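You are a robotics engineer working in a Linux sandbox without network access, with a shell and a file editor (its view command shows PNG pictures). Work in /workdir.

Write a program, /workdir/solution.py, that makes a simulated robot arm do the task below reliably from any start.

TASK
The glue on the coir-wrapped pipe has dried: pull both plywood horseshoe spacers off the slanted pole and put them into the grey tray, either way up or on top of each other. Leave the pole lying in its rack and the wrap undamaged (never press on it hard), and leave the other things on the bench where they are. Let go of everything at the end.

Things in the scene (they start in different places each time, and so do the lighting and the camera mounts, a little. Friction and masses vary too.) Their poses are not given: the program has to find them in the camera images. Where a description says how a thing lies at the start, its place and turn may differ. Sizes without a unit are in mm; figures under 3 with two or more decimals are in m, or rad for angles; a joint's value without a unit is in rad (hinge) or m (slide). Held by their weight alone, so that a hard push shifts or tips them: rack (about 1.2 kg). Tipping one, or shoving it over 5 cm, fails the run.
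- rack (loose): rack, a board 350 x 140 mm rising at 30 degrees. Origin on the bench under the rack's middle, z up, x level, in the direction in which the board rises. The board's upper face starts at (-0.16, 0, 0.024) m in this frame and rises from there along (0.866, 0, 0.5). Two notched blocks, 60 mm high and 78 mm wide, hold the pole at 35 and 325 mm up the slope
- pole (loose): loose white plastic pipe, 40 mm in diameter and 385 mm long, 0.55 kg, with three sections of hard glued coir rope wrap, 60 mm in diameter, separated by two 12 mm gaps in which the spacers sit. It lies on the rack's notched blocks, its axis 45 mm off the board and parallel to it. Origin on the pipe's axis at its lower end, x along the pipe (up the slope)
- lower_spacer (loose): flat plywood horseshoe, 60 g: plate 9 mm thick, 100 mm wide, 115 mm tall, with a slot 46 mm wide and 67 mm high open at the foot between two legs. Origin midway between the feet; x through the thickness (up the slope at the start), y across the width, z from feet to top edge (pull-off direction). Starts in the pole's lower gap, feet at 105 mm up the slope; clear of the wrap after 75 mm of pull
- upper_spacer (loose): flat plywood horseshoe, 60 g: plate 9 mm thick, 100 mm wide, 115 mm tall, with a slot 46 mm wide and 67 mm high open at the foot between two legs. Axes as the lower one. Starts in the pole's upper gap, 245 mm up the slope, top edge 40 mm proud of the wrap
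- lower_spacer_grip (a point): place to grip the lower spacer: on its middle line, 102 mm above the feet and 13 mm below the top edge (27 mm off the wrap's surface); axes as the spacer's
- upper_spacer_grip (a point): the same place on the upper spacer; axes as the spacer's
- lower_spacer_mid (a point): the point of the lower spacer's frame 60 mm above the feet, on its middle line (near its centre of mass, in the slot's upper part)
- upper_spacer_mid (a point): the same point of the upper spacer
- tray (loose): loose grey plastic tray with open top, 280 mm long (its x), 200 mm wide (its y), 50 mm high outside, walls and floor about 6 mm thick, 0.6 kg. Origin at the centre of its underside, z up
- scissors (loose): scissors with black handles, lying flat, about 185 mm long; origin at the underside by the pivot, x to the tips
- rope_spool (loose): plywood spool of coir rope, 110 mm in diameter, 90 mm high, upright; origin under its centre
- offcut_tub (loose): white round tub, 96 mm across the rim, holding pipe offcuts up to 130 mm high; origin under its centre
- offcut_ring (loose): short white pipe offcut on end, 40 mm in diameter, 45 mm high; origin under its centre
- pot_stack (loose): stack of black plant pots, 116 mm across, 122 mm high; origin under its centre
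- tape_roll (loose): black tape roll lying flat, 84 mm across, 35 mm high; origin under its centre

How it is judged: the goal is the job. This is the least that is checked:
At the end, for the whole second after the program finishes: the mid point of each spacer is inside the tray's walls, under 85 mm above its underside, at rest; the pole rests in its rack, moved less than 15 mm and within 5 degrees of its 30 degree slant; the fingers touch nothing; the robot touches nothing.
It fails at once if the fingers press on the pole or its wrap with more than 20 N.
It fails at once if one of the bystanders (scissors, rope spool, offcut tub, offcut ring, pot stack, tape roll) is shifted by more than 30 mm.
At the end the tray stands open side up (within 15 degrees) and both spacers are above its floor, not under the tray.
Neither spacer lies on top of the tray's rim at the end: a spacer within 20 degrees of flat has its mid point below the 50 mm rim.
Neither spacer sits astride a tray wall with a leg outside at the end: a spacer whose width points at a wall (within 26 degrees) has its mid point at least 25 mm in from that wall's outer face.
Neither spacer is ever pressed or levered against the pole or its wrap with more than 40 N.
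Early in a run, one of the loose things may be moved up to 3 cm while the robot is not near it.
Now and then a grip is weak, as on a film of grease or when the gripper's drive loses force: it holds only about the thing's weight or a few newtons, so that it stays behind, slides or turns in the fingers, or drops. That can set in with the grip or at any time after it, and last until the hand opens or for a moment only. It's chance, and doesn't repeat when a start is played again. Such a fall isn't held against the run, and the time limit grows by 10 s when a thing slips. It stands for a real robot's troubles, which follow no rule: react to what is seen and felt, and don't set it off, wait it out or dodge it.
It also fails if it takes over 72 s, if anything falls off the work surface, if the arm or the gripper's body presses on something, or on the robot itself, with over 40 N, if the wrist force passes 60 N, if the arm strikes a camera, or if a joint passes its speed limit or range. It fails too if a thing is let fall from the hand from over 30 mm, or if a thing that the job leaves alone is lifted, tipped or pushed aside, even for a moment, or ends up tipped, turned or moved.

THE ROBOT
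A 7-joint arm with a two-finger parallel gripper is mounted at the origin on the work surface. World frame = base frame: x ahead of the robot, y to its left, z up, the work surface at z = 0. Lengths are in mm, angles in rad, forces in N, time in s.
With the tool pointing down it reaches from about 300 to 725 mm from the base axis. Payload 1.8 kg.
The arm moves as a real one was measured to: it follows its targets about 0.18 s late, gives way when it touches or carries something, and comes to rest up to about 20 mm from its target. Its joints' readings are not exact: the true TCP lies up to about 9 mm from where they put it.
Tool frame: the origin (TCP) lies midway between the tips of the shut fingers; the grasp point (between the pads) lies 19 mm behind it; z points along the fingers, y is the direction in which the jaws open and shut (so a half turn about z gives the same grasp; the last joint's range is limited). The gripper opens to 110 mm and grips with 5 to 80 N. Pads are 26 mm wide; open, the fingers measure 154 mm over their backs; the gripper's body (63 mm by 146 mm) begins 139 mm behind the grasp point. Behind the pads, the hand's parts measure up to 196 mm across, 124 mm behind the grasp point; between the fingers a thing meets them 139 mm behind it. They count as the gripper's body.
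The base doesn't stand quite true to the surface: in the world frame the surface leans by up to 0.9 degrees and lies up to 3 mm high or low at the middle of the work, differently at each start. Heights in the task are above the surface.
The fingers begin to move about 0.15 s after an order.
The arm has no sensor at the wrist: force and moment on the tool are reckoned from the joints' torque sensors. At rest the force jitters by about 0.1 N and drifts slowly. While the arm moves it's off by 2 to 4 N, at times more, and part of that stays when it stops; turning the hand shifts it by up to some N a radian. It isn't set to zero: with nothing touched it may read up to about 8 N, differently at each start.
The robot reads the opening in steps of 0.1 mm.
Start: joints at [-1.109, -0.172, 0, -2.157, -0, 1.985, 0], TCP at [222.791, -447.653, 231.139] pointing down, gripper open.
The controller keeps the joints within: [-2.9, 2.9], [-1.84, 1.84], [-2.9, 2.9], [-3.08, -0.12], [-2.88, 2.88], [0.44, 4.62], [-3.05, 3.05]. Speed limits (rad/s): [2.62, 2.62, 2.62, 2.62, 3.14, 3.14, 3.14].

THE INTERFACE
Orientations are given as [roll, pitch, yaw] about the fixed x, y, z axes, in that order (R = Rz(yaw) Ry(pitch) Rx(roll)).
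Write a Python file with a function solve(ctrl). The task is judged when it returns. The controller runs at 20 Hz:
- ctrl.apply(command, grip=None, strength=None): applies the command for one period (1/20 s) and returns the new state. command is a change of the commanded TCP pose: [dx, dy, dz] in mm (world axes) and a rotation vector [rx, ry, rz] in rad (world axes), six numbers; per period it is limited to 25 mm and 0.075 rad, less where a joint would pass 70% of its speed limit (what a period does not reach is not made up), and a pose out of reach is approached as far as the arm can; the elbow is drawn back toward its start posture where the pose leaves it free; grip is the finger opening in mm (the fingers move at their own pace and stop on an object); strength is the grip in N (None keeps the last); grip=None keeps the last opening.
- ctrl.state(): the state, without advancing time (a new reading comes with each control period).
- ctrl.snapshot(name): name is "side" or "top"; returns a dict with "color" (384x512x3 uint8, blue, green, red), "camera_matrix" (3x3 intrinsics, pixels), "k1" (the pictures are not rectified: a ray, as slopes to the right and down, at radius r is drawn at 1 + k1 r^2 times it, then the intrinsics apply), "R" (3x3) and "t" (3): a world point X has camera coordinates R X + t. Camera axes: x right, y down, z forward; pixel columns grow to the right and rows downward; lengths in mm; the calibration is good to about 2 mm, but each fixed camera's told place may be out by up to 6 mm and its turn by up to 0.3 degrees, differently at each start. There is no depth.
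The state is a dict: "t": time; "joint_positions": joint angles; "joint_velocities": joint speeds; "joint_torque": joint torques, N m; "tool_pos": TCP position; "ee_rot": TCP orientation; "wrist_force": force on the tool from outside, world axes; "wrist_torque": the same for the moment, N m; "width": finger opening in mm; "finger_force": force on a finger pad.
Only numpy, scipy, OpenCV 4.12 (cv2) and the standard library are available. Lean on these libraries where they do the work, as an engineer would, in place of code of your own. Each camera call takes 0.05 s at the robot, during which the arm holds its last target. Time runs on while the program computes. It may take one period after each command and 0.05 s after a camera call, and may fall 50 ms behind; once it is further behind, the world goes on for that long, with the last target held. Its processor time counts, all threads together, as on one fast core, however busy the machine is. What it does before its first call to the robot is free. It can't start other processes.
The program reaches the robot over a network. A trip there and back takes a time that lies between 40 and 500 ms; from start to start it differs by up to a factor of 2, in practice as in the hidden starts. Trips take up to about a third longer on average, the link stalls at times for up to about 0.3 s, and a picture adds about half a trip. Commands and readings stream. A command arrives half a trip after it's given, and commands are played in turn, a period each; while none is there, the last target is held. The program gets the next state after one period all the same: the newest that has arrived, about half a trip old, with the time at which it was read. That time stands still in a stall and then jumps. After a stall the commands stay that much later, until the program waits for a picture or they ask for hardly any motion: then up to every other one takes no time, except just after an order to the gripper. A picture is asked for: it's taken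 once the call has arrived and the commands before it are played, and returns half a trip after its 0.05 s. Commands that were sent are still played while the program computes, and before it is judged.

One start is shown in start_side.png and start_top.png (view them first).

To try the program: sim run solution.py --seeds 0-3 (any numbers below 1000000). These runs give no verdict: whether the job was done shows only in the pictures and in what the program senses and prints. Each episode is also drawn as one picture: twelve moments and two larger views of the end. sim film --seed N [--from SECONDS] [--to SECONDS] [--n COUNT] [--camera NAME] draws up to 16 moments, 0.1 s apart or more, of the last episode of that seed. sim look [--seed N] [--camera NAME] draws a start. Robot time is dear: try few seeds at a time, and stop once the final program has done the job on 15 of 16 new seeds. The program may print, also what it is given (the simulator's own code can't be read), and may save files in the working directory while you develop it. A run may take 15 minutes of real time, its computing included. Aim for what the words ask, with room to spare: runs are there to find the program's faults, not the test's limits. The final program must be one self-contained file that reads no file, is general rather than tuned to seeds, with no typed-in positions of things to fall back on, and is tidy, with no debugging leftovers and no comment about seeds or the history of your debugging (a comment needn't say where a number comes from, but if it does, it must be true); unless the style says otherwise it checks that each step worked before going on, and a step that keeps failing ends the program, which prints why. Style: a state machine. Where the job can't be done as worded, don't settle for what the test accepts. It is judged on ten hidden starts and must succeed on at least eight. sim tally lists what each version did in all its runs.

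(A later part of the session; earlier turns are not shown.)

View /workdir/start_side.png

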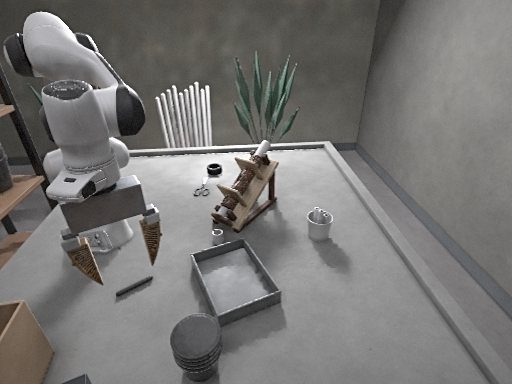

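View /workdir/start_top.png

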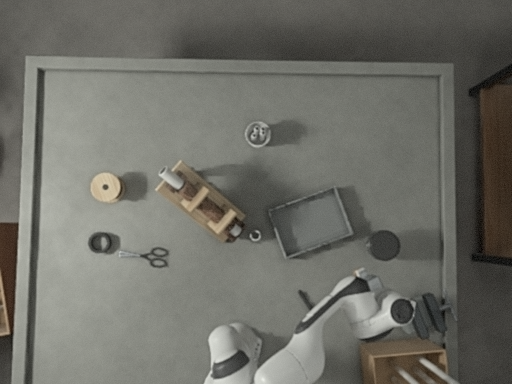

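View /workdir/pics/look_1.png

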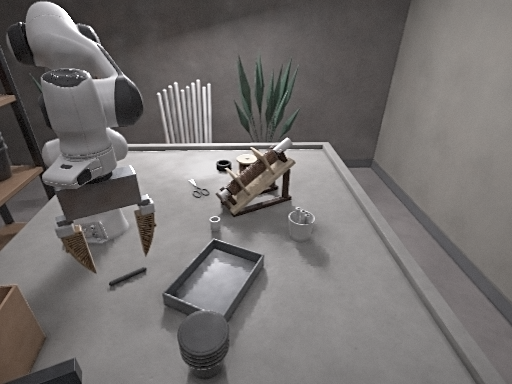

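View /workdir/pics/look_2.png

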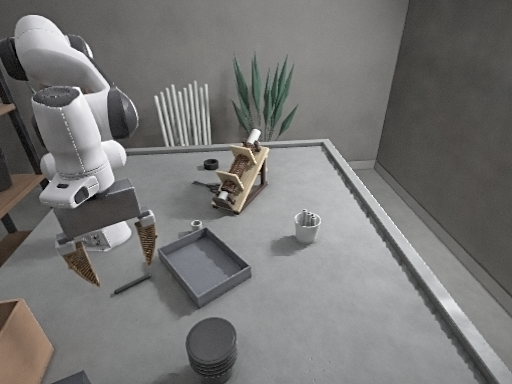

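```bash
cd /workdir; mkdir -p data dev; cat > dev/cap.py <<'E'
import pickle, time, os, numpy as np
def solve(ctrl):
    d={'s0':ctrl.state()}
    for i in range(2):
        for n in('top','side'):
            d[n+str(i)]=ctrl.snapshot(n); print(n, ctrl.state()['t'])
    k=len([f for f in os.listdir('/workdir/data') if f.startswith('cap')])
    h=abs(hash(d['top0']['t'].tobytes() if hasattr(d['top0']['t'],'tobytes') else str(d['top0']['t'])))%100000
    pickle.dump(d,open('/workdir/data/cap_%.3f.pkl'%time.time(),'wb'))
    print(d['s0'])
    for n in('top0','side0'): print({k:v for k,v in d[n].items() if k!='color'})
E
sim run dev/cap.py --seeds 0; ls data pics
```

```text
seed 0: ran (2.07 s)
  peaks (forces smoothed over 0.04 s; joint_speed as a share of its limit): {'wrist_N': 0.08, 'joint_speed': 0.0}
  printed:
    top 0.1417
    side 0.3583
    top 0.55
    side 0.7167
    {'t': 0.0, 'joint_positions': array([-1.10901704e+00, -1.67296813e-01,  3.28236162e-05, -2.15625021e+00,
            8.83296868e-08,  1.98539414e+00,  3.25439546e-05]), 'joint_velocities': array([-9.08303175e-04, -5.73407526e-04, -5.42724543e-04, -5.32315736e-05,
            4.43347092e-04,  1.39857138e-03, -1.03412863e-04]), 'joint_torque': array([-1.69554018e+00, -2.96716989e+01, -1.86236567e+00,  2.79668079e+01,
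            3.02452237e-01,  3.51025405e+00,  2.14549143e-02]), 'tool_pos': array([ 222.74203877, -447.53755994,  229.17299023]), 'ee_rot': array([ 3.14158715,  0.00355926, -1.10901728]), 'wrist_force': array([ 2.08156004,  2.55289258, -4.18373445]), 'wrist_torque': array([ 0.38016334, -0.15897466,  0.09021474]), 'finger_force': 0.0, 'width': 110.49000000000001}
    {'camera_matrix': array([[517.1072972 ,   0.        , 250.8103681 ],
           [  0.        , 517.1072972 , 193.67442521],
           [  0.        ,   0.        ,   1.        ]]), 'k1': 0.028851713997141402, 'R': array([[-0.00735523, -0.99994321, -0.00771197],
           [-0.99714901,  0.00791342, -0.07504154],
           [ 0.07509831,  0.00713803, -0.99715059]]), 't': array([ -35.26289683,  578.83058545, 2004.78173555])}
    {'camera_matrix': array([[305.8324095 ,   0.        , 254.11067417],
           [  0.        , 305.8324095 , 197.55480656],
           [  0.        ,   0.        ,   1.        ]]), 'k1': 0.013300621149869652, 'R': array([[ 0.99814103, -0.06054444,  0.00698947],
           [-0.02488713, -0.5095803 , -0.86006311],
           [ 0.05563374,  0.85829033, -0.51013978]]), 't': array([-573.11885739,  127.71361707, 1221.21251125])}
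1 run
data:
cap_1799219604.691.pkl

pics:
look_1.png
look_2.png
look_3.png
```

```bash
cd /workdir; sed -i '/print(/{/snapshot/!d}' dev/cap.py; sed -i 's/; print(n, ctrl.state().*//' dev/cap.py; cat dev/cap.py; mv data/cap_* data/s0.pkl; for s in 1 2 3 4 5 6 7 8 9 10 11; do sim run dev/cap.py --seeds $s | head -1; mv data/cap_* data/s$s.pkl; done
cat > dev/mont.py <<'E'
import pickle,cv2,numpy as np
ims=[];ims2=[]
for s in range(12):
    d=pickle.load(open(f'data/s{s}.pkl','rb'))
    ims.append(cv2.resize(d['top0']['color'][90:310,70:420],None,fx=1.5,fy=1.5,interpolation=cv2.INTER_CUBIC))
    ims2.append(cv2.resize(d['side0']['color'][120:340,110:360],None,fx=2,fy=2,interpolation=cv2.INTER_CUBIC))
cv2.imwrite('pics/m1.png',np.vstack([np.hstack(ims[i:i+3]) for i in range(0,12,3)]))
cv2.imwrite('pics/m2.png',np.vstack([np.hstack(ims2[i:i+4]) for i in range(0,12,4)]))
E
python3 dev/mont.py
```

View /workdir/pics/m1.png

View /workdir/pics/m2.png

```text
import pickle, time, os, numpy as np
def solve(ctrl):
    d={'s0':ctrl.state()}
    for i in range(2):
        for n in('top','side'):
            d[n+str(i)]=ctrl.snapshot(n)
    k=len([f for f in os.listdir('/workdir/data') if f.startswith('cap')])
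    h=abs(hash(d['top0']['t'].tobytes() if hasattr(d['top0']['t'],'tobytes') else str(d['top0']['t'])))%100000
    pickle.dump(d,open('/workdir/data/cap_%.3f.pkl'%time.time(),'wb'))
seed 1: ran (2.38 s)
seed 2: ran (2.02 s)
seed 3: ran (2.01 s)
seed 4: ran (2.2 s)
seed 5: ran (2.13 s)
seed 6: ran (2.19 s)
seed 7: ran (2.13 s)
seed 8: ran (2.25 s)
seed 9: ran (2.2 s)
seed 10: ran (2.31 s)
seed 11: ran (2.26 s)
```

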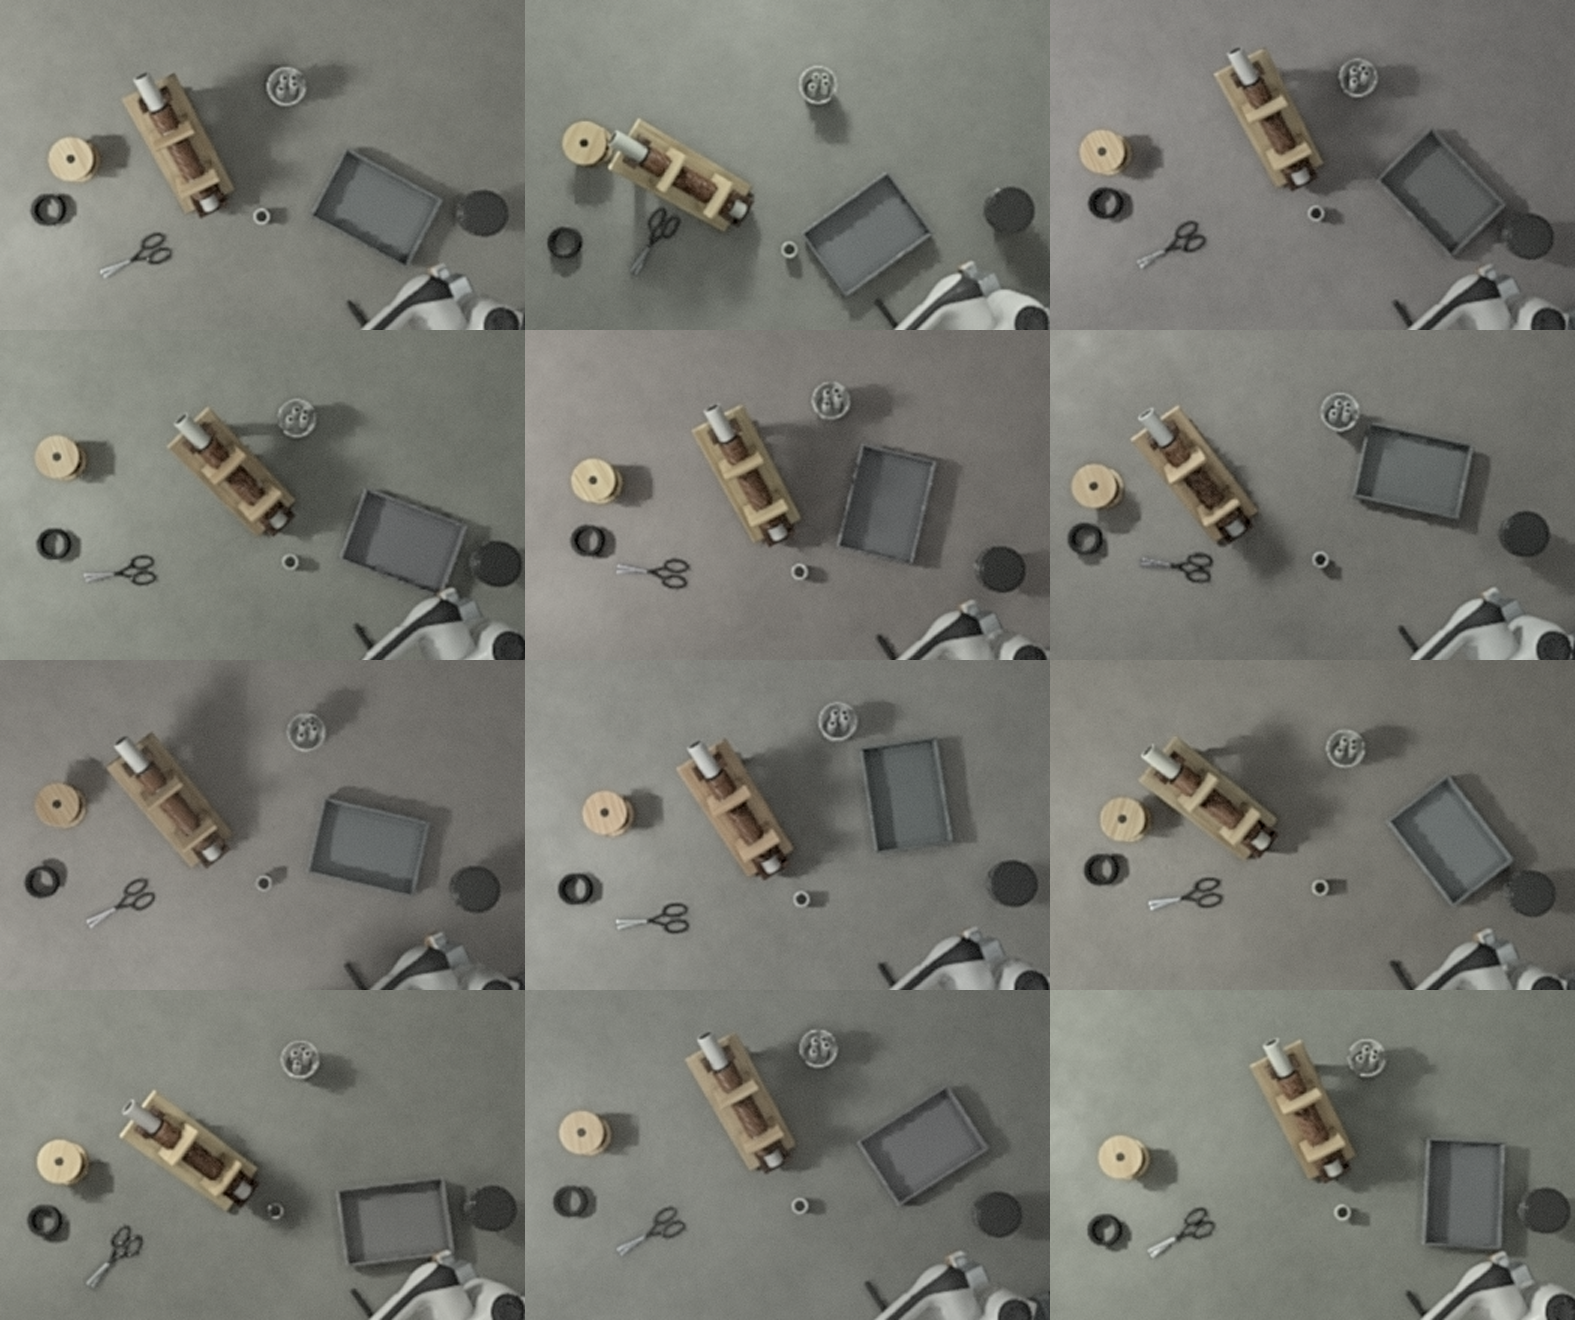

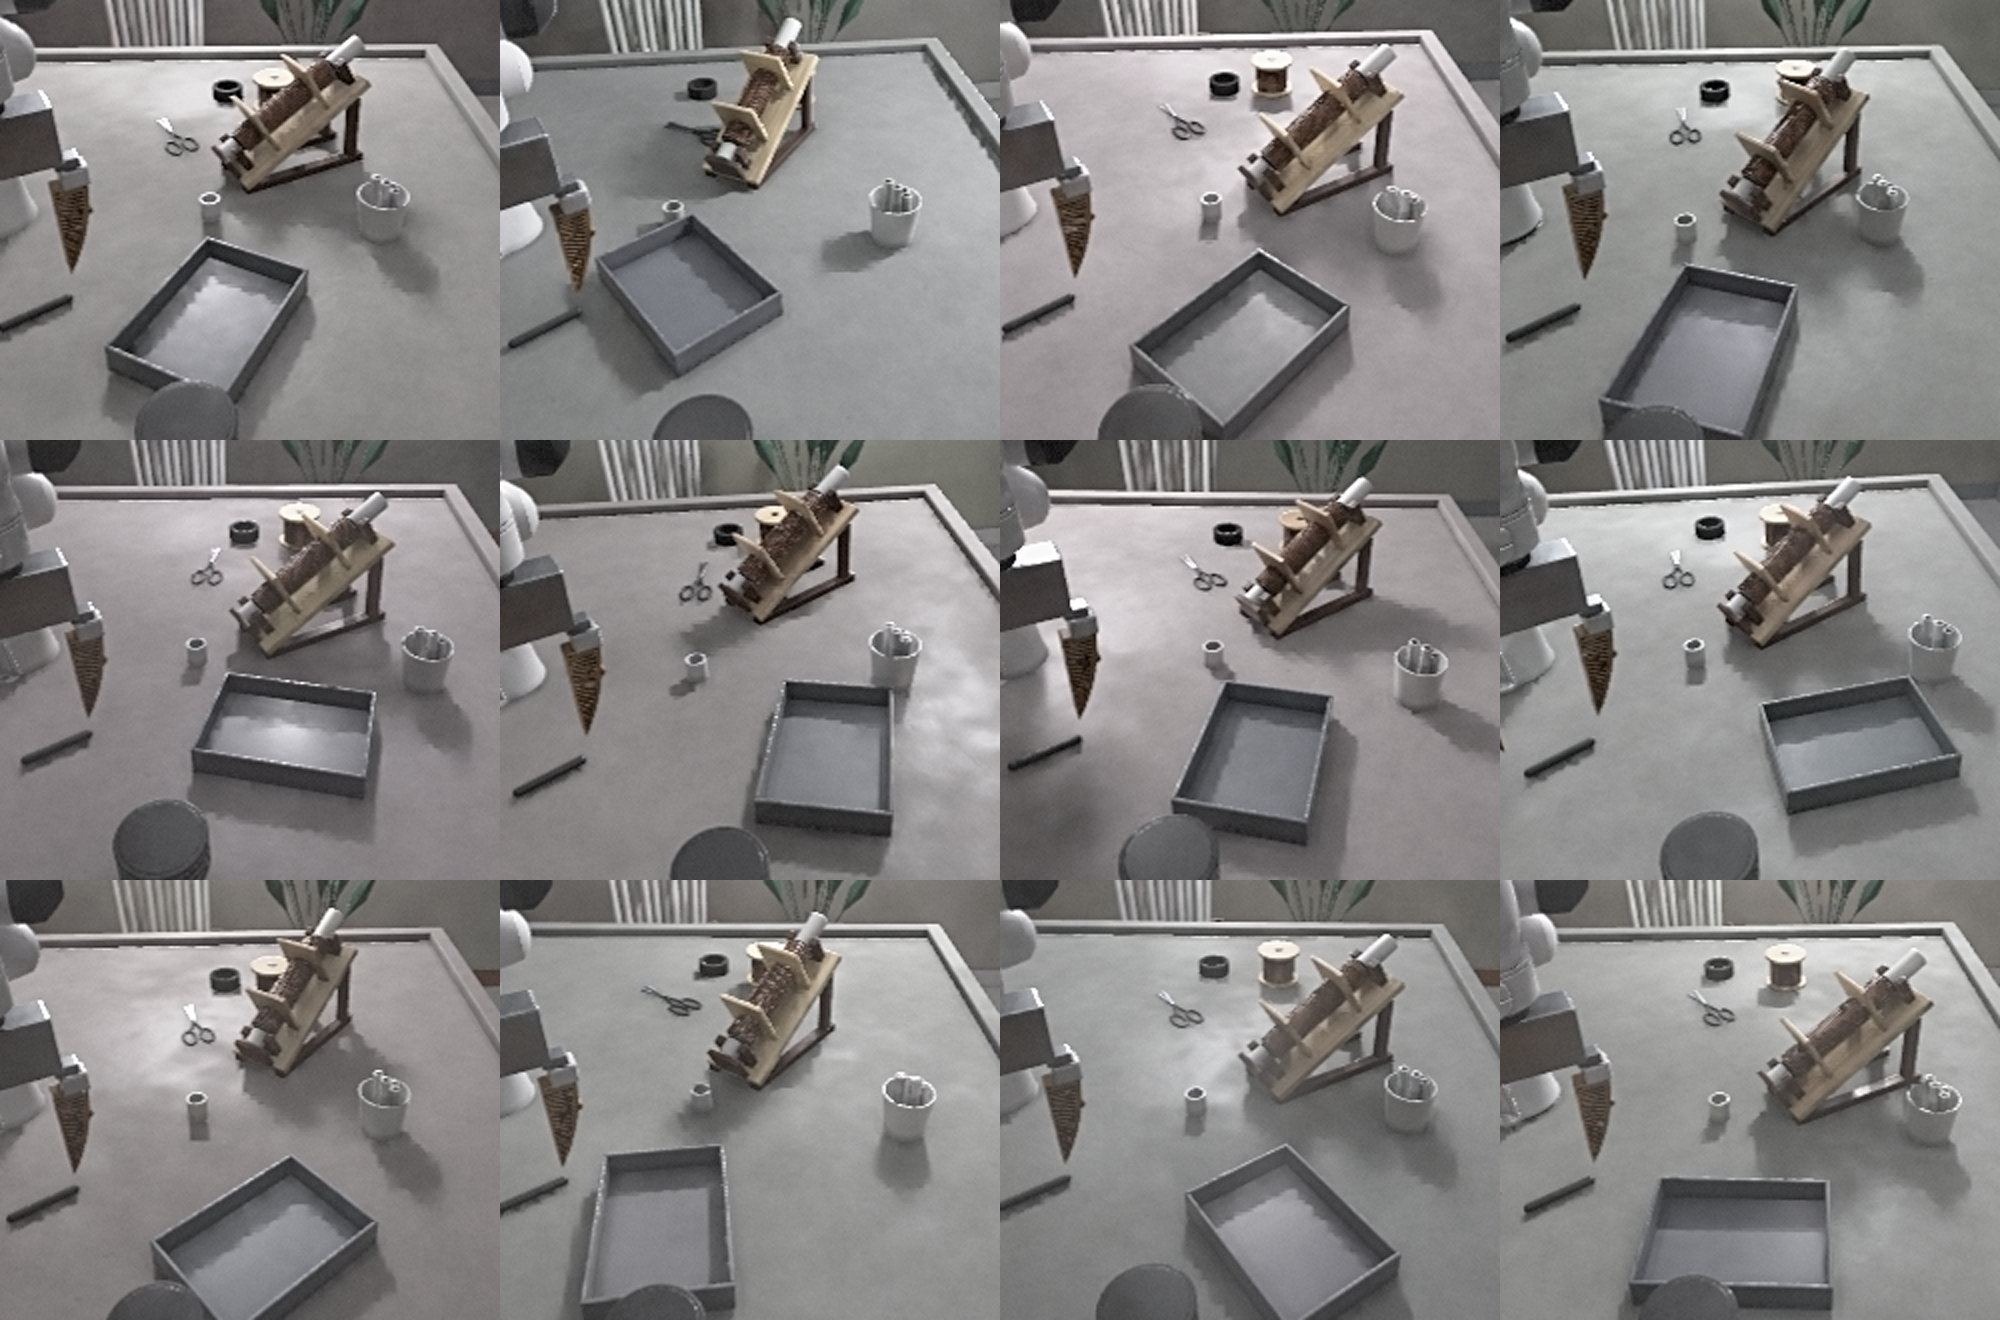

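```bash
cd /workdir; cat > dev/z.py <<'E'
import pickle,cv2,numpy as np
rows=[]
for s,(a,b) in {0:((130,140),(130,205)),1:((140,140),(122,185))}.items():
    d=pickle.load(open(f'data/s{s}.pkl','rb'))
    t=d['top0']['color'][a[0]:a[0]+115,a[1]-5:a[1]+110]; u=d['side0']['color'][b[0]:b[0]+115,b[1]:b[1]+115]
    rows.append(np.hstack([cv2.resize(x,None,fx=7,fy=7,interpolation=cv2.INTER_CUBIC) for x in(t,u)]))
    for n in('top0','side0'): print(-d[n]['R'].T@d[n]['t'])
    print((d['top0']['color'].astype(float)-d['top1']['color']).std(),(d['side0']['color'].astype(float)-d['side1']['color']).std())
cv2.imwrite('pics/z.png',np.vstack(rows))
E
python3 dev/z.py
```

View /workdir/pics/z.png

```text
[ 426.36526637  -54.15162526 2042.23367587]
[  507.29125756 -1017.77370497   736.83665475]
3.4039959726606717 2.6227232310808835
[ 433.94288784  -24.83313266 2062.32999568]
[ 516.07860804 -996.63574929  758.0754533 ]
3.252544782113562 2.5419603515044376
```

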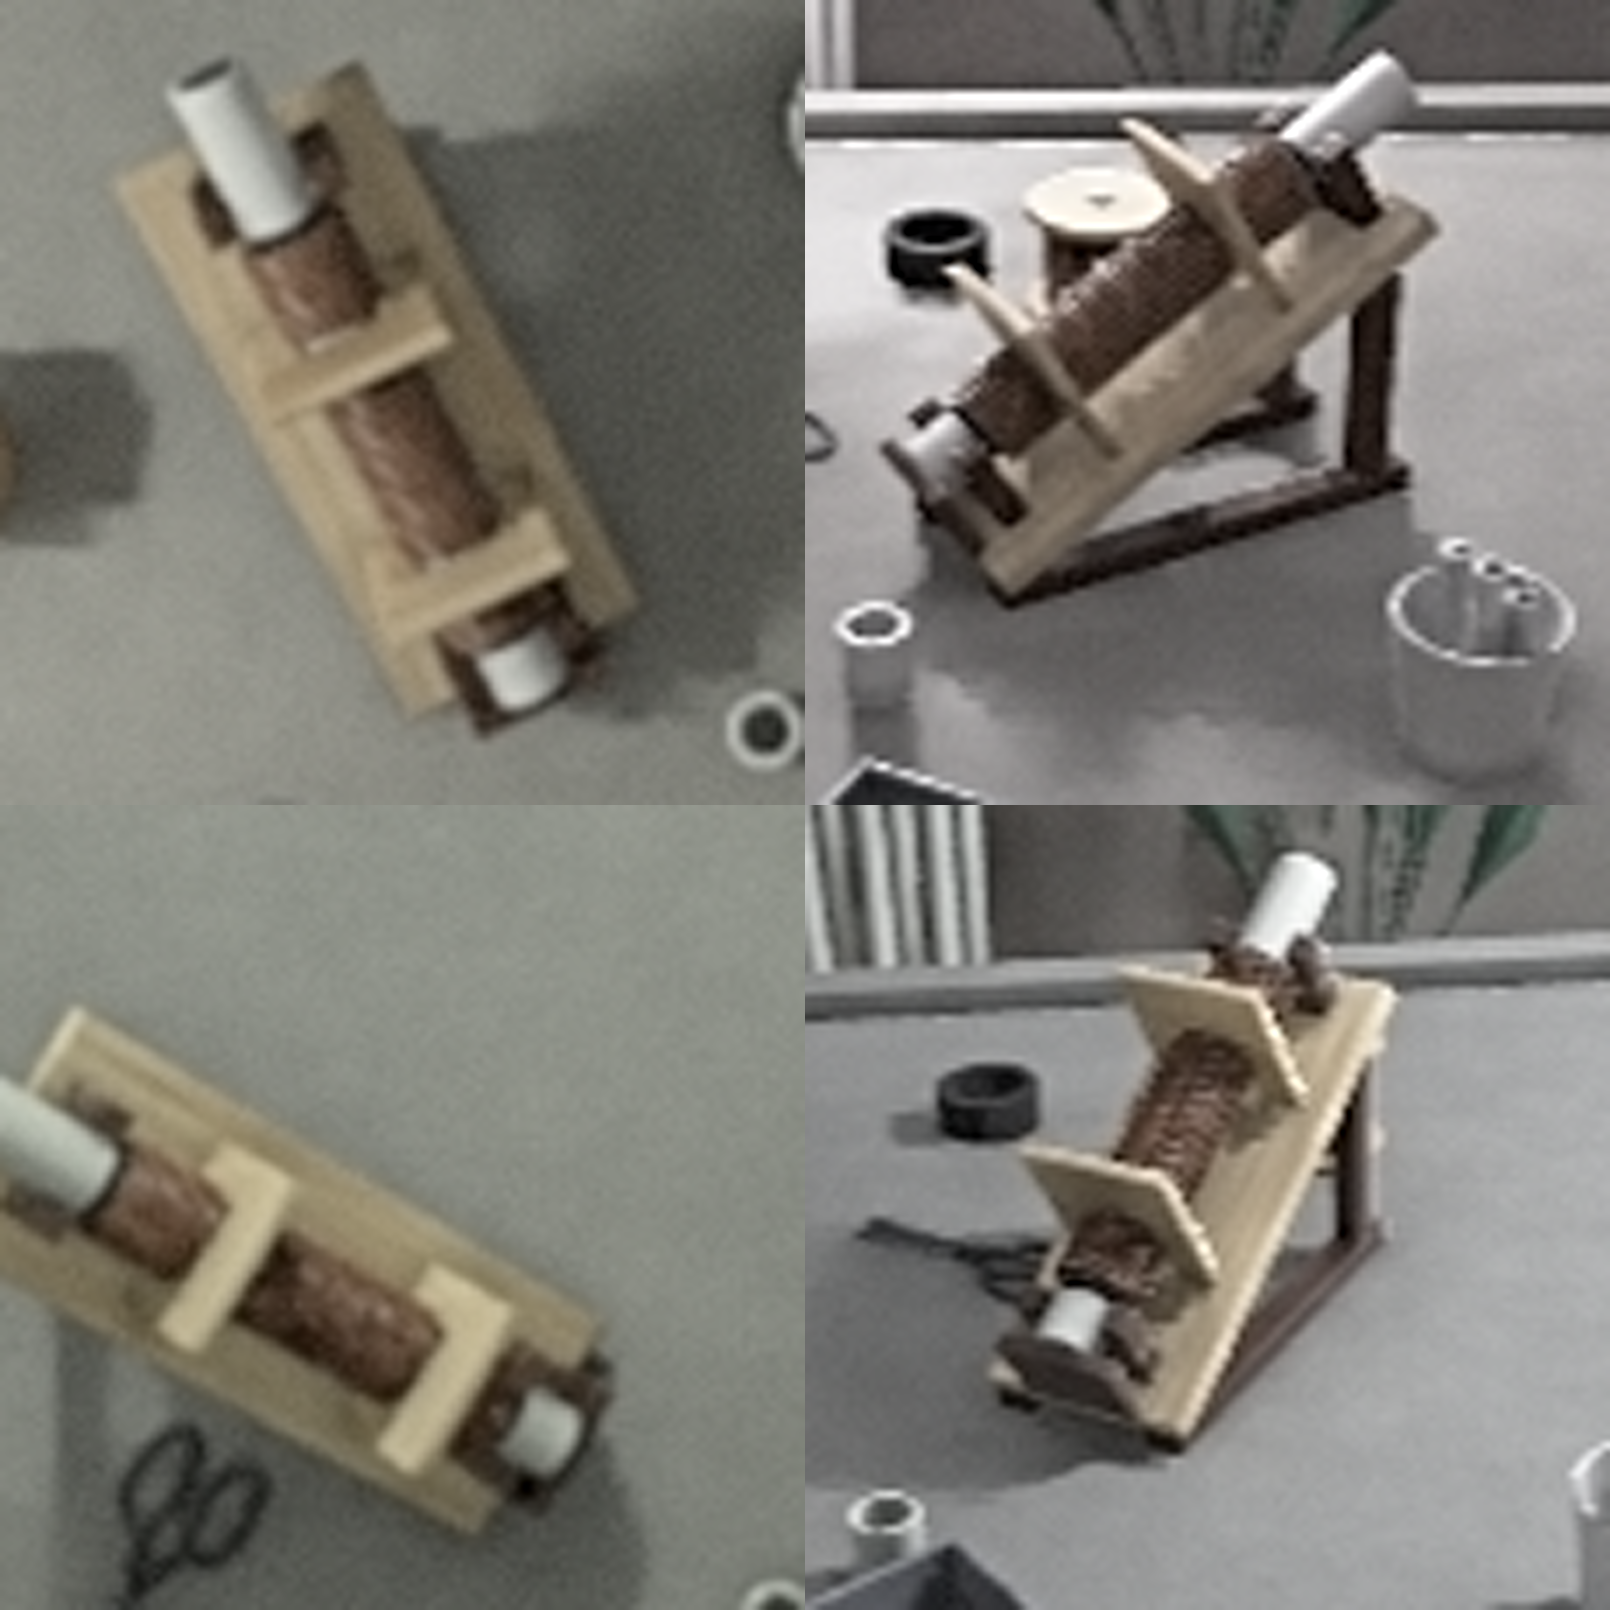

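```bash
cd /workdir; cat > dev/mv.py <<'E'
import pickle, numpy as np
from scipy.spatial.transform import Rotation as Ro
def solve(ctrl):
    log=[];pics=[]
    s=ctrl.state(); P=s['tool_pos'].copy(); R=Ro.from_euler('xyz',s['ee_rot'])
    def step(p,r,g=None,st=None):
        nonlocal P,R
        s=ctrl.apply(np.r_[p-P,(r*R.inv()).as_rotvec()],g,st); P,R=p,r
        log.append((P.copy(),R.as_rotvec(),s,g))
    def move(p,r,T,g=None):
        p0,r0=P,R; rv=(r*r0.inv()).as_rotvec(); n=int(T*20)
        for i in range(1,n+1):
            u=i/n; u=u*u*(3-2*u); step(p0+(np.array(p)-p0)*u,Ro.from_rotvec(rv*u)*r0,g)
    def wait(T,g=None,st=None):
        for i in range(int(T*20)): step(P,R,g,st)
    def ori(psi,t):
        z=np.array([np.sin(t)*np.cos(psi),np.sin(t)*np.sin(psi),-np.cos(t)]);y=-np.array([np.cos(t)*np.cos(psi),np.cos(t)*np.sin(psi),np.sin(t)])
        return Ro.from_matrix(np.c_[np.cross(y,z),y,z])
    def snap(): pics.append((ctrl.snapshot('top'),ctrl.snapshot('side'),ctrl.state()))
    r=ori(.5,.5236); n=-r.as_matrix()[:,2]; y=r.as_matrix()[:,1]
    wait(.5)
    move([430,90,380],r,3); wait(1.5); snap()
    move(P-80*n,r,1.2); wait(1.5,55)
    for d in (2,2,-2,-2,-2,5): move(P+d*y,r,.2); wait(.8)
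    wait(1.2,0,5); snap()
    move(P+90*n,r,2.5); wait(1)
    move([500,-230,200],ori(-.4,.75),2.5); wait(1.5); snap(); wait(1.5,110,40); snap()
    pickle.dump((log,pics),open('/workdir/data/mv.pkl','wb'))
E
sim run dev/mv.py --seeds 0
cat > dev/pl.py <<'E'
import pickle,numpy as np,cv2
from scipy.spatial.transform import Rotation as Ro
np.set_printoptions(precision=1,suppress=True,linewidth=200)
log,pics=pickle.load(open('data/mv.pkl','rb'))
for i,(P,rv,s,g) in enumerate(log):
    if i%4==0: print(i,'%.2f'%s['t'],P,s['tool_pos']-P,np.degrees((Ro.from_euler('xyz',s['ee_rot'])*Ro.from_rotvec(rv).inv()).as_rotvec()),s['wrist_force'],g,round(s['width'],1),round(s['finger_force'],1))
def fk(q):
    T=np.eye(4)
    for a,d,al,t in zip([0,0,0,82.5,-82.5,0,88],[333,0,316,0,384,0,0],np.pi/2*np.array([0,-1,1,1,-1,1,1]),q):
        c,s,ca,sa=np.cos(t),np.sin(t),np.cos(al),np.sin(al)
        T=T@np.array([[c,-s,0,a],[s*ca,c*ca,-sa,-sa*d],[s*sa,c*sa,ca,ca*d],[0,0,0,1]])
    return T
np.set_printoptions(precision=3)
for k in(0,100,-1):
    s=log[k][2];T=fk(s['joint_positions']);print(s['joint_positions'],T[:3,:3].T@(s['tool_pos']-T[:3,3]),(Ro.from_matrix(T[:3,:3]).inv()*Ro.from_euler('xyz',s['ee_rot'])).as_rotvec())
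cv2.imwrite('pics/z.png',np.vstack([np.hstack([cv2.resize(p[k]['color'][20:340,60:400],None,fx=1.5,fy=1.5) for p in pics]) for k in(0,1)]))
E
python3 dev/pl.py; python3 -c "import matplotlib"
```

View /workdir/pics/z.png

```text
seed 0: ran (26.76 s)
  peaks (forces smoothed over 0.04 s; joint_speed as a share of its limit): {'wrist_N': 0.87, 'joint_speed': 0.24}
seed 0 drawn, picture: /workdir/pics/film_13_0.png
1 run
0 0.01 [ 222.7 -447.5  229.2] [ 0. -0. -0.] [-0. -0.  0.] [ 2.   2.6 -4.2] None 110.5 0.0
4 0.21 [ 222.7 -447.5  229.2] [-0. -0. -0.] [-0. -0. -0.] [ 2.1  2.6 -4.2] None 110.5 0.0
8 0.40 [ 222.7 -447.5  229.2] [-0. -0. -0.] [ 0. -0.  0.] [ 2.1  2.5 -4.2] None 110.5 0.0
12 0.61 [ 224.2 -443.6  230.3] [-1.5 -3.9 -1.1] [-0.1  0.2 -0. ] [ 2.1  2.5 -4.2] None 110.5 0.0
16 0.81 [ 230.5 -427.3  234.9] [ -7.8 -20.2  -5.7] [-0.5  1.  -0.1] [ 2.1  2.5 -4.2] None 110.5 0.0
20 1.01 [ 241.1 -400.   242.5] [-16.2 -45.9 -13.3] [-1.1  2.2 -0. ] [ 2.   1.8 -4.6] None 110.5 0.0
24 1.21 [ 255.1 -363.5  252.7] [-18.8 -67.  -20.5] [-1.6  2.9  0.4] [ 2.4  2.  -5. ] None 110.5 0.0
28 1.41 [ 271.9 -320.   265. ] [-20.9 -79.1 -22.6] [-1.8  3.4  0.8] [ 1.5  3.1 -5.2] None 110.5 0.0
32 1.61 [ 290.8 -271.1  278.7] [-22.8 -86.6 -22.6] [-2.   3.8  0.8] [ 1.6  2.8 -4.9] None 110.5 0.0
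36 1.81 [ 310.9 -218.9  293.3] [-24.  -91.  -22.7] [-2.1  4.1  0.9] [ 2.   2.2 -4.9] None 110.5 0.0
40 2.01 [ 331.6 -165.3  308.4] [-24.4 -92.5 -22.6] [-2.3  4.3  0.9] [ 1.3  3.2 -4.9] None 110.5 0.0
44 2.21 [ 352.  -112.2  323.3] [-23.9 -91.2 -21.9] [-2.5  4.4  0.8] [ 0.2  3.6 -4.3] None 110.5 0.0
48 2.41 [371.6 -61.5 337.5] [-22.6 -87.1 -20.5] [-2.7  4.2  0.8] [ 0.7  2.6 -4.8] None 110.5 0.0
52 2.61 [389.5 -15.  350.5] [-21.8 -79.3 -18.9] [-2.6  4.   0.8] [ 2.1  2.4 -3.8] None 110.5 0.0
56 2.81 [405.   25.2 361.8] [-24.1 -66.5 -17. ] [-2.2  4.2  1.1] [ 0.8  2.4 -4. ] None 110.5 0.0
60 3.01 [417.4  57.3 370.8] [-22.7 -54.  -13.9] [-2.1  3.8  1.2] [ 1.   3.1 -3.6] None 110.5 0.0
64 3.21 [425.9  79.4 377. ] [-17.6 -40.4 -10.9] [-2.   3.   1.2] [ 1.5  2.2 -3.4] None 110.5 0.0
68 3.41 [429.8  89.6 379.9] [-12.  -24.2  -7. ] [-1.8  2.   1.2] [ 0.1  2.7 -3. ] None 110.5 0.0
72 3.61 [430.  90. 380.] [-6.9 -6.7 -1.2] [-1.2  0.9  1.2] [-0.1  3.2 -3.5] None 110.5 0.0
76 3.81 [430.  90. 380.] [-4.8  1.3  0.3] [-0.9  0.4  1.1] [ 0.3  3.  -3.7] None 110.5 0.0
80 4.01 [430.  90. 380.] [-4.8  0.3  0.2] [-0.8  0.4  1. ] [ 0.2  3.  -3.4] None 110.5 0.0
84 4.21 [430.  90. 380.] [-4.8 -0.3  0.2] [-0.7  0.5  1.1] [ 0.3  3.3 -3.4] None 110.5 0.0
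88 4.41 [430.  90. 380.] [-4.9 -0.1  0. ] [-0.7  0.5  1.1] [ 0.3  3.3 -3.6] None 110.5 0.0
92 4.61 [430.  90. 380.] [-5.  -0.1  0. ] [-0.7  0.5  1.1] [ 0.3  3.2 -3.4] None 110.5 0.0
96 4.81 [430.  90. 380.] [-5.1 -0.2 -0. ] [-0.7  0.6  1.1] [ 0.3  3.2 -3.5] None 110.5 0.0
100 5.40 [430.2  90.1 379.6] [-5.6  0.3  0.2] [-0.6  0.6  1.2] [ 0.3  3.2 -3.5] None 110.5 0.0
104 5.60 [433.9  92.2 372.2] [-9.2 -2.   7.5] [-0.6  0.6  1.1] [ 0.1  3.1 -3.3] None 110.5 0.0
108 5.80 [441.1  96.1 358.1] [-13.9  -5.6  18.5] [-0.7  0.4  1. ] [-0.   3.1 -2.9] None 110.5 0.0
112 6.00 [449.7 100.8 341. ] [-16.6  -6.9  24.6] [-0.7  0.3  1. ] [ 0.9  3.1 -2.7] None 110.5 0.0
116 6.21 [457.9 105.2 325. ] [-16.1  -6.7  23.1] [-0.6  0.3  1. ] [ 1.5  2.8 -3.1] None 110.5 0.0
120 6.40 [463.6 108.4 313.7] [-13.7  -5.3  17.5] [-0.6  0.4  1.1] [ 1.6  3.  -2.8] None 110.5 0.0
124 6.60 [465.1 109.2 310.7] [-8.5 -2.6  6.5] [-0.6  0.5  1.1] [ 1.   2.9 -2.5] 55 110.5 0.0
128 6.80 [465.1 109.2 310.7] [-5.2 -0.6 -1.3] [-0.6  0.8  1.1] [ 0.5  3.8 -3.1] 55 110.5 0.0
132 7.00 [465.1 109.2 310.7] [-4.6 -0.6 -1.9] [-0.6  0.8  1.1] [ 0.3  3.9 -2.9] 55 59.2 0.0
136 7.20 [465.1 109.2 310.7] [-4.6 -0.7 -1.5] [-0.6  0.8  1.1] [ 0.3  4.  -2.9] 55 55.1 0.0
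140 7.40 [465.1 109.2 310.7] [-4.7 -0.7 -1.2] [-0.6  0.8  1.1] [ 0.4  3.8 -3. ] 55 55.0 0.0
144 7.59 [465.1 109.2 310.7] [-4.7 -0.7 -0.9] [-0.6  0.8  1.1] [ 0.7  3.9 -3.2] 55 55.0 0.0
148 7.80 [465.1 109.2 310.7] [-4.7 -0.7 -0.7] [-0.6  0.8  1.1] [ 0.8  4.1 -3.2] 55 55.0 0.0
152 7.99 [465.1 109.2 310.7] [-4.7 -0.8 -0.6] [-0.6  0.8  1.1] [ 0.9  4.  -3.2] 55 55.0 0.0
156 8.20 [463.8 108.5 309.9] [-3.5 -0.1  0.2] [-0.6  0.8  1.1] [ 0.9  4.  -3.2] None 55.0 0.0
160 8.39 [463.6 108.3 309.7] [-3.4 -0.2 -0. ] [-0.7  0.8  1.1] [ 0.8  4.  -3. ] None 55.0 0.0
164 8.60 [463.6 108.3 309.7] [-3.8 -0.8 -1.3] [-0.7  0.9  1.1] [ 1.1  3.9 -3. ] None 55.0 0.0
168 8.80 [463.6 108.3 309.7] [-3.9 -0.9 -1.4] [-0.7  0.9  1.1] [ 1.   4.  -2.9] None 55.0 0.0
172 9.00 [463.6 108.3 309.7] [-3.9 -0.8 -1.3] [-0.7  0.9  1.1] [ 0.9  4.  -2.9] None 55.0 0.0
176 9.20 [462.3 107.6 308.9] [-2.6 -0.2 -0.5] [-0.7  0.9  1.1] [ 0.9  3.9 -2.9] None 55.0 0.0
180 9.40 [462.1 107.5 308.7] [-2.5 -0.3 -0.8] [-0.7  1.   1.1] [ 1.   4.  -2.9] None 55.0 0.0
184 9.60 [462.1 107.5 308.7] [-2.9 -0.9 -2.1] [-0.7  1.1  1.1] [ 1.   3.6 -3. ] None 55.0 0.0
188 9.80 [462.1 107.5 308.7] [-2.9 -0.9 -2.2] [-0.7  1.1  1.1] [ 1.   3.5 -2.9] None 55.0 0.0
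192 10.00 [462.1 107.5 308.7] [-2.9 -0.9 -2.2] [-0.7  1.1  1.1] [ 1.   3.3 -2.8] None 55.0 0.0
196 10.20 [463.3 108.2 309.6] [-4.2 -1.6 -3. ] [-0.7  1.1  1.1] [ 1.   3.4 -2.8] None 55.0 0.0
200 10.39 [463.6 108.3 309.7] [-4.3 -1.7 -3. ] [-0.7  1.   1.1] [ 0.9  3.4 -3. ] None 55.0 0.0
204 10.59 [463.6 108.3 309.7] [-4.  -1.1 -2.7] [-0.7  1.   1.1] [ 1.   3.5 -2.9] None 55.0 0.0
208 10.80 [463.6 108.3 309.7] [-4.  -1.1 -2.7] [-0.7  1.   1.1] [ 1.   3.4 -2.8] None 55.0 0.0
212 10.99 [463.6 108.3 309.7] [-4.  -1.2 -2.7] [-0.7  1.   1.1] [ 0.9  3.5 -2.9] None 55.0 0.0
216 11.20 [464.9 109.  310.6] [-5.3 -1.9 -3.5] [-0.7  1.   1.1] [ 1.   3.5 -2.9] None 55.0 0.0
220 11.40 [465.1 109.2 310.7] [-5.3 -1.8 -3.5] [-0.7  1.   1.1] [ 0.8  3.4 -2.9] None 55.0 0.0
224 11.60 [465.1 109.2 310.7] [-5.1 -1.3 -3.2] [-0.7  0.9  1.1] [ 0.8  3.5 -3. ] None 55.0 0.0
228 11.80 [465.1 109.2 310.7] [-5.1 -1.3 -3.3] [-0.7  0.9  1.1] [ 0.9  3.5 -3.1] None 55.0 0.0
232 12.00 [465.1 109.2 310.7] [-5.1 -1.4 -3.2] [-0.7  0.9  1.1] [ 1.   3.5 -3.1] None 55.0 0.0
236 12.19 [466.4 109.9 311.6] [-6.3 -2.1 -4.1] [-0.7  0.9  1.1] [ 1.   3.5 -3.2] None 55.0 0.0
240 12.40 [466.6 110.  311.7] [-6.4 -2.  -4.1] [-0.7  0.9  1.1] [ 0.8  3.5 -3.1] None 55.0 0.0
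244 12.60 [466.6 110.  311.7] [-6.2 -1.5 -3.8] [-0.7  0.8  1.1] [ 1.2  3.5 -3.1] None 55.0 0.0
248 12.80 [466.6 110.  311.7] [-6.2 -1.5 -3.8] [-0.7  0.8  1.1] [ 1.2  3.6 -3.1] None 55.0 0.0
252 13.00 [466.6 110.  311.7] [-6.2 -1.5 -3.8] [-0.7  0.8  1.1] [ 1.3  3.5 -3.1] None 55.0 0.0
256 13.19 [463.4 108.3 309.6] [-3.   0.2 -1.7] [-0.7  0.8  1.1] [ 1.3  3.5 -3.1] None 55.0 0.0
260 13.40 [462.8 107.9 309.2] [-2.3  0.2 -1.4] [-0.7  0.8  1.1] [ 0.9  3.6 -3. ] None 55.0 0.0
264 13.59 [462.8 107.9 309.2] [-2.2 -1.1 -1.7] [-0.7  0.9  1. ] [ 0.9  3.7 -3. ] None 55.0 0.0
268 13.79 [462.8 107.9 309.2] [-2.2 -1.3 -1.8] [-0.7  0.9  1. ] [ 0.9  3.7 -3. ] None 55.0 0.0
272 14.00 [462.8 107.9 309.2] [-2.3 -1.2 -1.8] [-0.8  0.9  1. ] [ 0.8  3.8 -2.9] None 55.0 0.0
276 14.20 [462.8 107.9 309.2] [-2.3 -1.2 -1.8] [-0.8  0.9  1.1] [ 0.8  3.8 -2.9] 0 55.0 0.0
280 14.40 [462.8 107.9 309.2] [-2.3 -1.2 -1.9] [-0.8  0.9  1.1] [ 0.8  3.8 -2.9] 0 35.1 0.0
284 14.59 [462.8 107.9 309.2] [-2.3 -1.2 -1.9] [-0.8  0.9  1.1] [ 0.7  3.8 -3. ] 0 0.9 0.0
288 14.80 [462.8 107.9 309.2] [-2.4 -1.2 -1.9] [-0.8  0.9  1.1] [ 0.7  3.7 -2.9] 0 0.4 0.0
292 15.00 [462.8 107.9 309.2] [-2.4 -1.2 -1.9] [-0.8  0.9  1.1] [ 0.8  3.7 -3. ] 0 0.4 0.0
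296 15.19 [462.8 107.9 309.2] [-2.4 -1.2 -1.9] [-0.8  0.9  1.1] [ 0.7  3.7 -2.9] 0 0.4 0.0
300 15.79 [462.4 107.7 310. ] [-2.  -1.  -2.8] [-0.8  0.9  1.1] [ 0.8  3.6 -3. ] None 0.4 0.0
304 16.00 [460.7 106.8 313.4] [-0.3 -0.2 -6.1] [-0.8  0.9  1.1] [ 0.8  3.8 -2.8] None 0.4 0.0
308 16.20 [457.9 105.3 318.9] [  2.6   0.9 -11.6] [-0.8  0.9  1. ] [ 0.8  3.7 -3.1] None 0.4 0.0
312 16.40 [454.3 103.3 326.1] [  6.5   2.  -15.9] [-0.8  0.5  0.9] [ 0.2  3.5 -3.2] None 0.4 0.0
316 16.60 [450.  101.  334.4] [ 11.1   3.2 -17.5] [-0.7 -0.2  0.8] [ 1.2  3.8 -3.3] None 0.4 0.0
320 16.80 [445.4  98.4 343.5] [ 12.4   4.7 -20.9] [-0.6 -0.5  0.8] [ 1.2  3.7 -4.4] None 0.4 0.0
324 17.00 [440.7  95.9 352.9] [ 12.    6.1 -22.3] [-0.5 -0.5  0.9] [ 1.6  2.4 -3.7] None 0.4 0.0
328 17.20 [436.1  93.3 361.9] [ 11.7   7.4 -21.4] [-0.4 -0.6  1.1] [ 1.2  3.  -3.3] None 0.4 0.0
332 17.40 [431.9  91.  370.3] [ 11.2   8.3 -20. ] [-0.3 -0.6  1.2] [ 1.2  2.  -3.5] None 0.4 0.0
336 17.60 [428.2  89.  377.5] [ 10.3   8.6 -18.1] [-0.3 -0.6  1.3] [ 0.3  1.5 -5. ] None 0.4 0.0
340 17.80 [425.4  87.5 383. ] [  9.2   7.9 -15.5] [-0.2 -0.6  1.3] [-0.1  2.7 -4.1] None 0.4 0.0
344 18.00 [423.7  86.6 386.4] [  7.7   7.  -12. ] [-0.2 -0.7  1.3] [ 0.6  2.9 -3.4] None 0.4 0.0
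348 18.20 [423.3  86.4 387.2] [ 5.8  6.  -7.9] [-0.2 -0.7  1.3] [ 1.   2.8 -3.7] None 0.4 0.0
352 18.40 [423.3  86.4 387.2] [ 4.7  5.4 -5.4] [-0.2 -0.8  1.3] [ 1.2  2.3 -3.6] None 0.4 0.0
356 18.60 [423.3  86.4 387.2] [ 4.6  5.2 -5.2] [-0.2 -0.8  1.2] [ 1.3  2.2 -3.4] None 0.4 0.0
360 18.80 [423.3  86.4 387.2] [ 4.6  5.1 -5.2] [-0.2 -0.7  1.2] [ 1.2  2.3 -3.5] None 0.4 0.0
364 19.00 [423.3  86.4 387.2] [ 4.6  4.9 -5.3] [-0.2 -0.7  1.2] [ 1.3  2.1 -3.5] None 0.4 0.0
368 19.20 [423.4  86.  386.9] [ 4.5  5.2 -5. ] [-0.2 -0.7  1.3] [ 1.3  2.3 -3.4] None 0.4 0.0
372 19.40 [425.5  77.5 381.9] [ 2.5 13.5 -0. ] [-0.3 -0.4  2.6] [ 1.2  2.3 -3.5] None 0.4 0.0
376 19.60 [429.9  59.3 371.2] [-1.2 28.  10.7] [-0.3  0.5  5. ] [ 1.9  3.8 -3. ] None 0.4 0.0
380 19.80 [436.2  33.3 355.8] [-6.9 39.6 20.4] [-0.4  2.1  7.1] [ 1.6  3.6 -1.6] None 0.4 0.0
384 20.00 [443.9   1.5 337. ] [-9.7 47.6 25.7] [-0.5  3.1  8.7] [ 1.7  4.  -1.7] None 0.4 0.0
388 20.19 [452.5 -34.2 315.8] [-10.9  54.7  29.4] [-0.4  3.5  9.9] [ 2.4  3.4 -2.1] None 0.4 0.0
392 20.40 [461.7 -71.8 293.6] [-11.8  56.8  30.6] [-0.4  3.4 10.2] [ 3.3  2.  -1.9] None 0.4 0.0
396 20.60 [ 470.8 -109.5  271.3] [-14.6  58.3  33. ] [-0.3  3.  10.3] [ 4.1  2.9 -2.1] None 0.4 0.0
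400 20.80 [ 479.4 -145.2  250.2] [-15.9  57.   33.3] [-0.4  2.5  9.9] [ 3.2  2.3 -1.8] None 0.4 0.0
404 21.00 [ 487.1 -177.   231.4] [-15.7  52.   30.9] [-0.4  2.2  9.1] [ 4.   2.  -1.8] None 0.4 0.0
408 21.20 [ 493.4 -202.9  216. ] [-14.8  43.6  26.4] [-0.4  2.   7.8] [ 4.2  1.4 -1.1] None 0.4 0.0
412 21.40 [ 497.9 -221.1  205.2] [-13.5  32.2  18.7] [-0.5  1.8  6.1] [ 5.7  1.1 -1.2] None 0.4 0.0
416 21.60 [ 499.9 -229.6  200.2] [-13.3  20.    6.4] [-0.6  1.7  4. ] [ 6.   0.7 -3.3] None 0.4 0.0
420 21.80 [ 500. -230.  200.] [-11.    8.1  -3.9] [-0.5  1.6  2. ] [ 6.3  1.3 -2.7] None 0.4 0.0
424 22.00 [ 500. -230.  200.] [-8.7  4.2 -7.3] [-0.4  1.7  1.4] [ 5.8  0.8 -2. ] None 0.4 0.0
428 22.15 [ 500. -230.  200.] [-7.8  4.  -6.6] [-0.4  1.6  1.4] [ 5.6  0.9 -2. ] None 0.4 0.0
432 22.40 [ 500. -230.  200.] [-7.6  3.9 -6.4] [-0.3  1.6  1.3] [ 5.6  0.9 -2.1] None 0.4 0.0
436 22.60 [ 500. -230.  200.] [-7.6  3.9 -6.4] [-0.3  1.6  1.3] [ 5.6  0.9 -2.2] None 0.4 0.0
440 22.80 [ 500. -230.  200.] [-7.6  3.9 -6.3] [-0.3  1.6  1.3] [ 5.7  1.  -2.2] None 0.4 0.0
444 23.00 [ 500. -230.  200.] [-7.6  3.9 -6.4] [-0.3  1.6  1.3] [ 5.7  0.9 -2.1] None 0.4 0.0
448 23.57 [ 500. -230.  200.] [-7.6  3.9 -6.4] [-0.3  1.6  1.3] [ 5.6  0.9 -2.2] 110 0.4 0.0
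452 23.78 [ 500. -230.  200.] [-7.6  3.9 -6.4] [-0.3  1.6  1.3] [ 5.7  0.9 -2.1] 110 2.0 0.0
456 23.98 [ 500. -230.  200.] [-7.6  3.9 -6.4] [-0.3  1.6  1.2] [ 5.6  0.9 -2.2] 110 73.4 0.0
460 24.06 [ 500. -230.  200.] [-7.6  3.9 -6.4] [-0.3  1.6  1.2] [ 5.6  0.8 -2.3] 110 100.5 0.0
464 24.38 [ 500. -230.  200.] [-7.6  3.9 -6.3] [-0.3  1.6  1.2] [ 5.7  0.8 -2.2] 110 109.9 0.0
468 24.58 [ 500. -230.  200.] [-7.6  3.9 -6.3] [-0.3  1.5  1.2] [ 5.7  0.8 -2.2] 110 110.1 0.0
472 24.78 [ 500. -230.  200.] [-7.6  3.9 -6.4] [-0.2  1.5  1.2] [ 5.5  0.9 -2.2] 110 110.1 0.0
476 24.98 [ 500. -230.  200.] [-7.6  4.  -6.4] [-0.2  1.5  1.2] [ 5.6  0.9 -2.1] 110 110.1 0.0
[-1.109 -0.167  0.    -2.156  0.     1.985  0.   ] [  0.   -0.  348.3] [ 0. -0. -0.]
[-0.099 -0.889  0.112 -2.531  0.381  2.07   0.929] [ -0.   -0.  348.3] [ 0. -0. -0.]
[-0.344 -0.409 -0.08  -2.913  0.099  3.232  1.414] [ -0.   -0.  348.3] [ 0. -0.  0.]
Traceback (most recent call last):
  File "<string>", line 1, in <module>
    import matplotlib
ModuleNotFoundError: No module named 'matplotlib'
```

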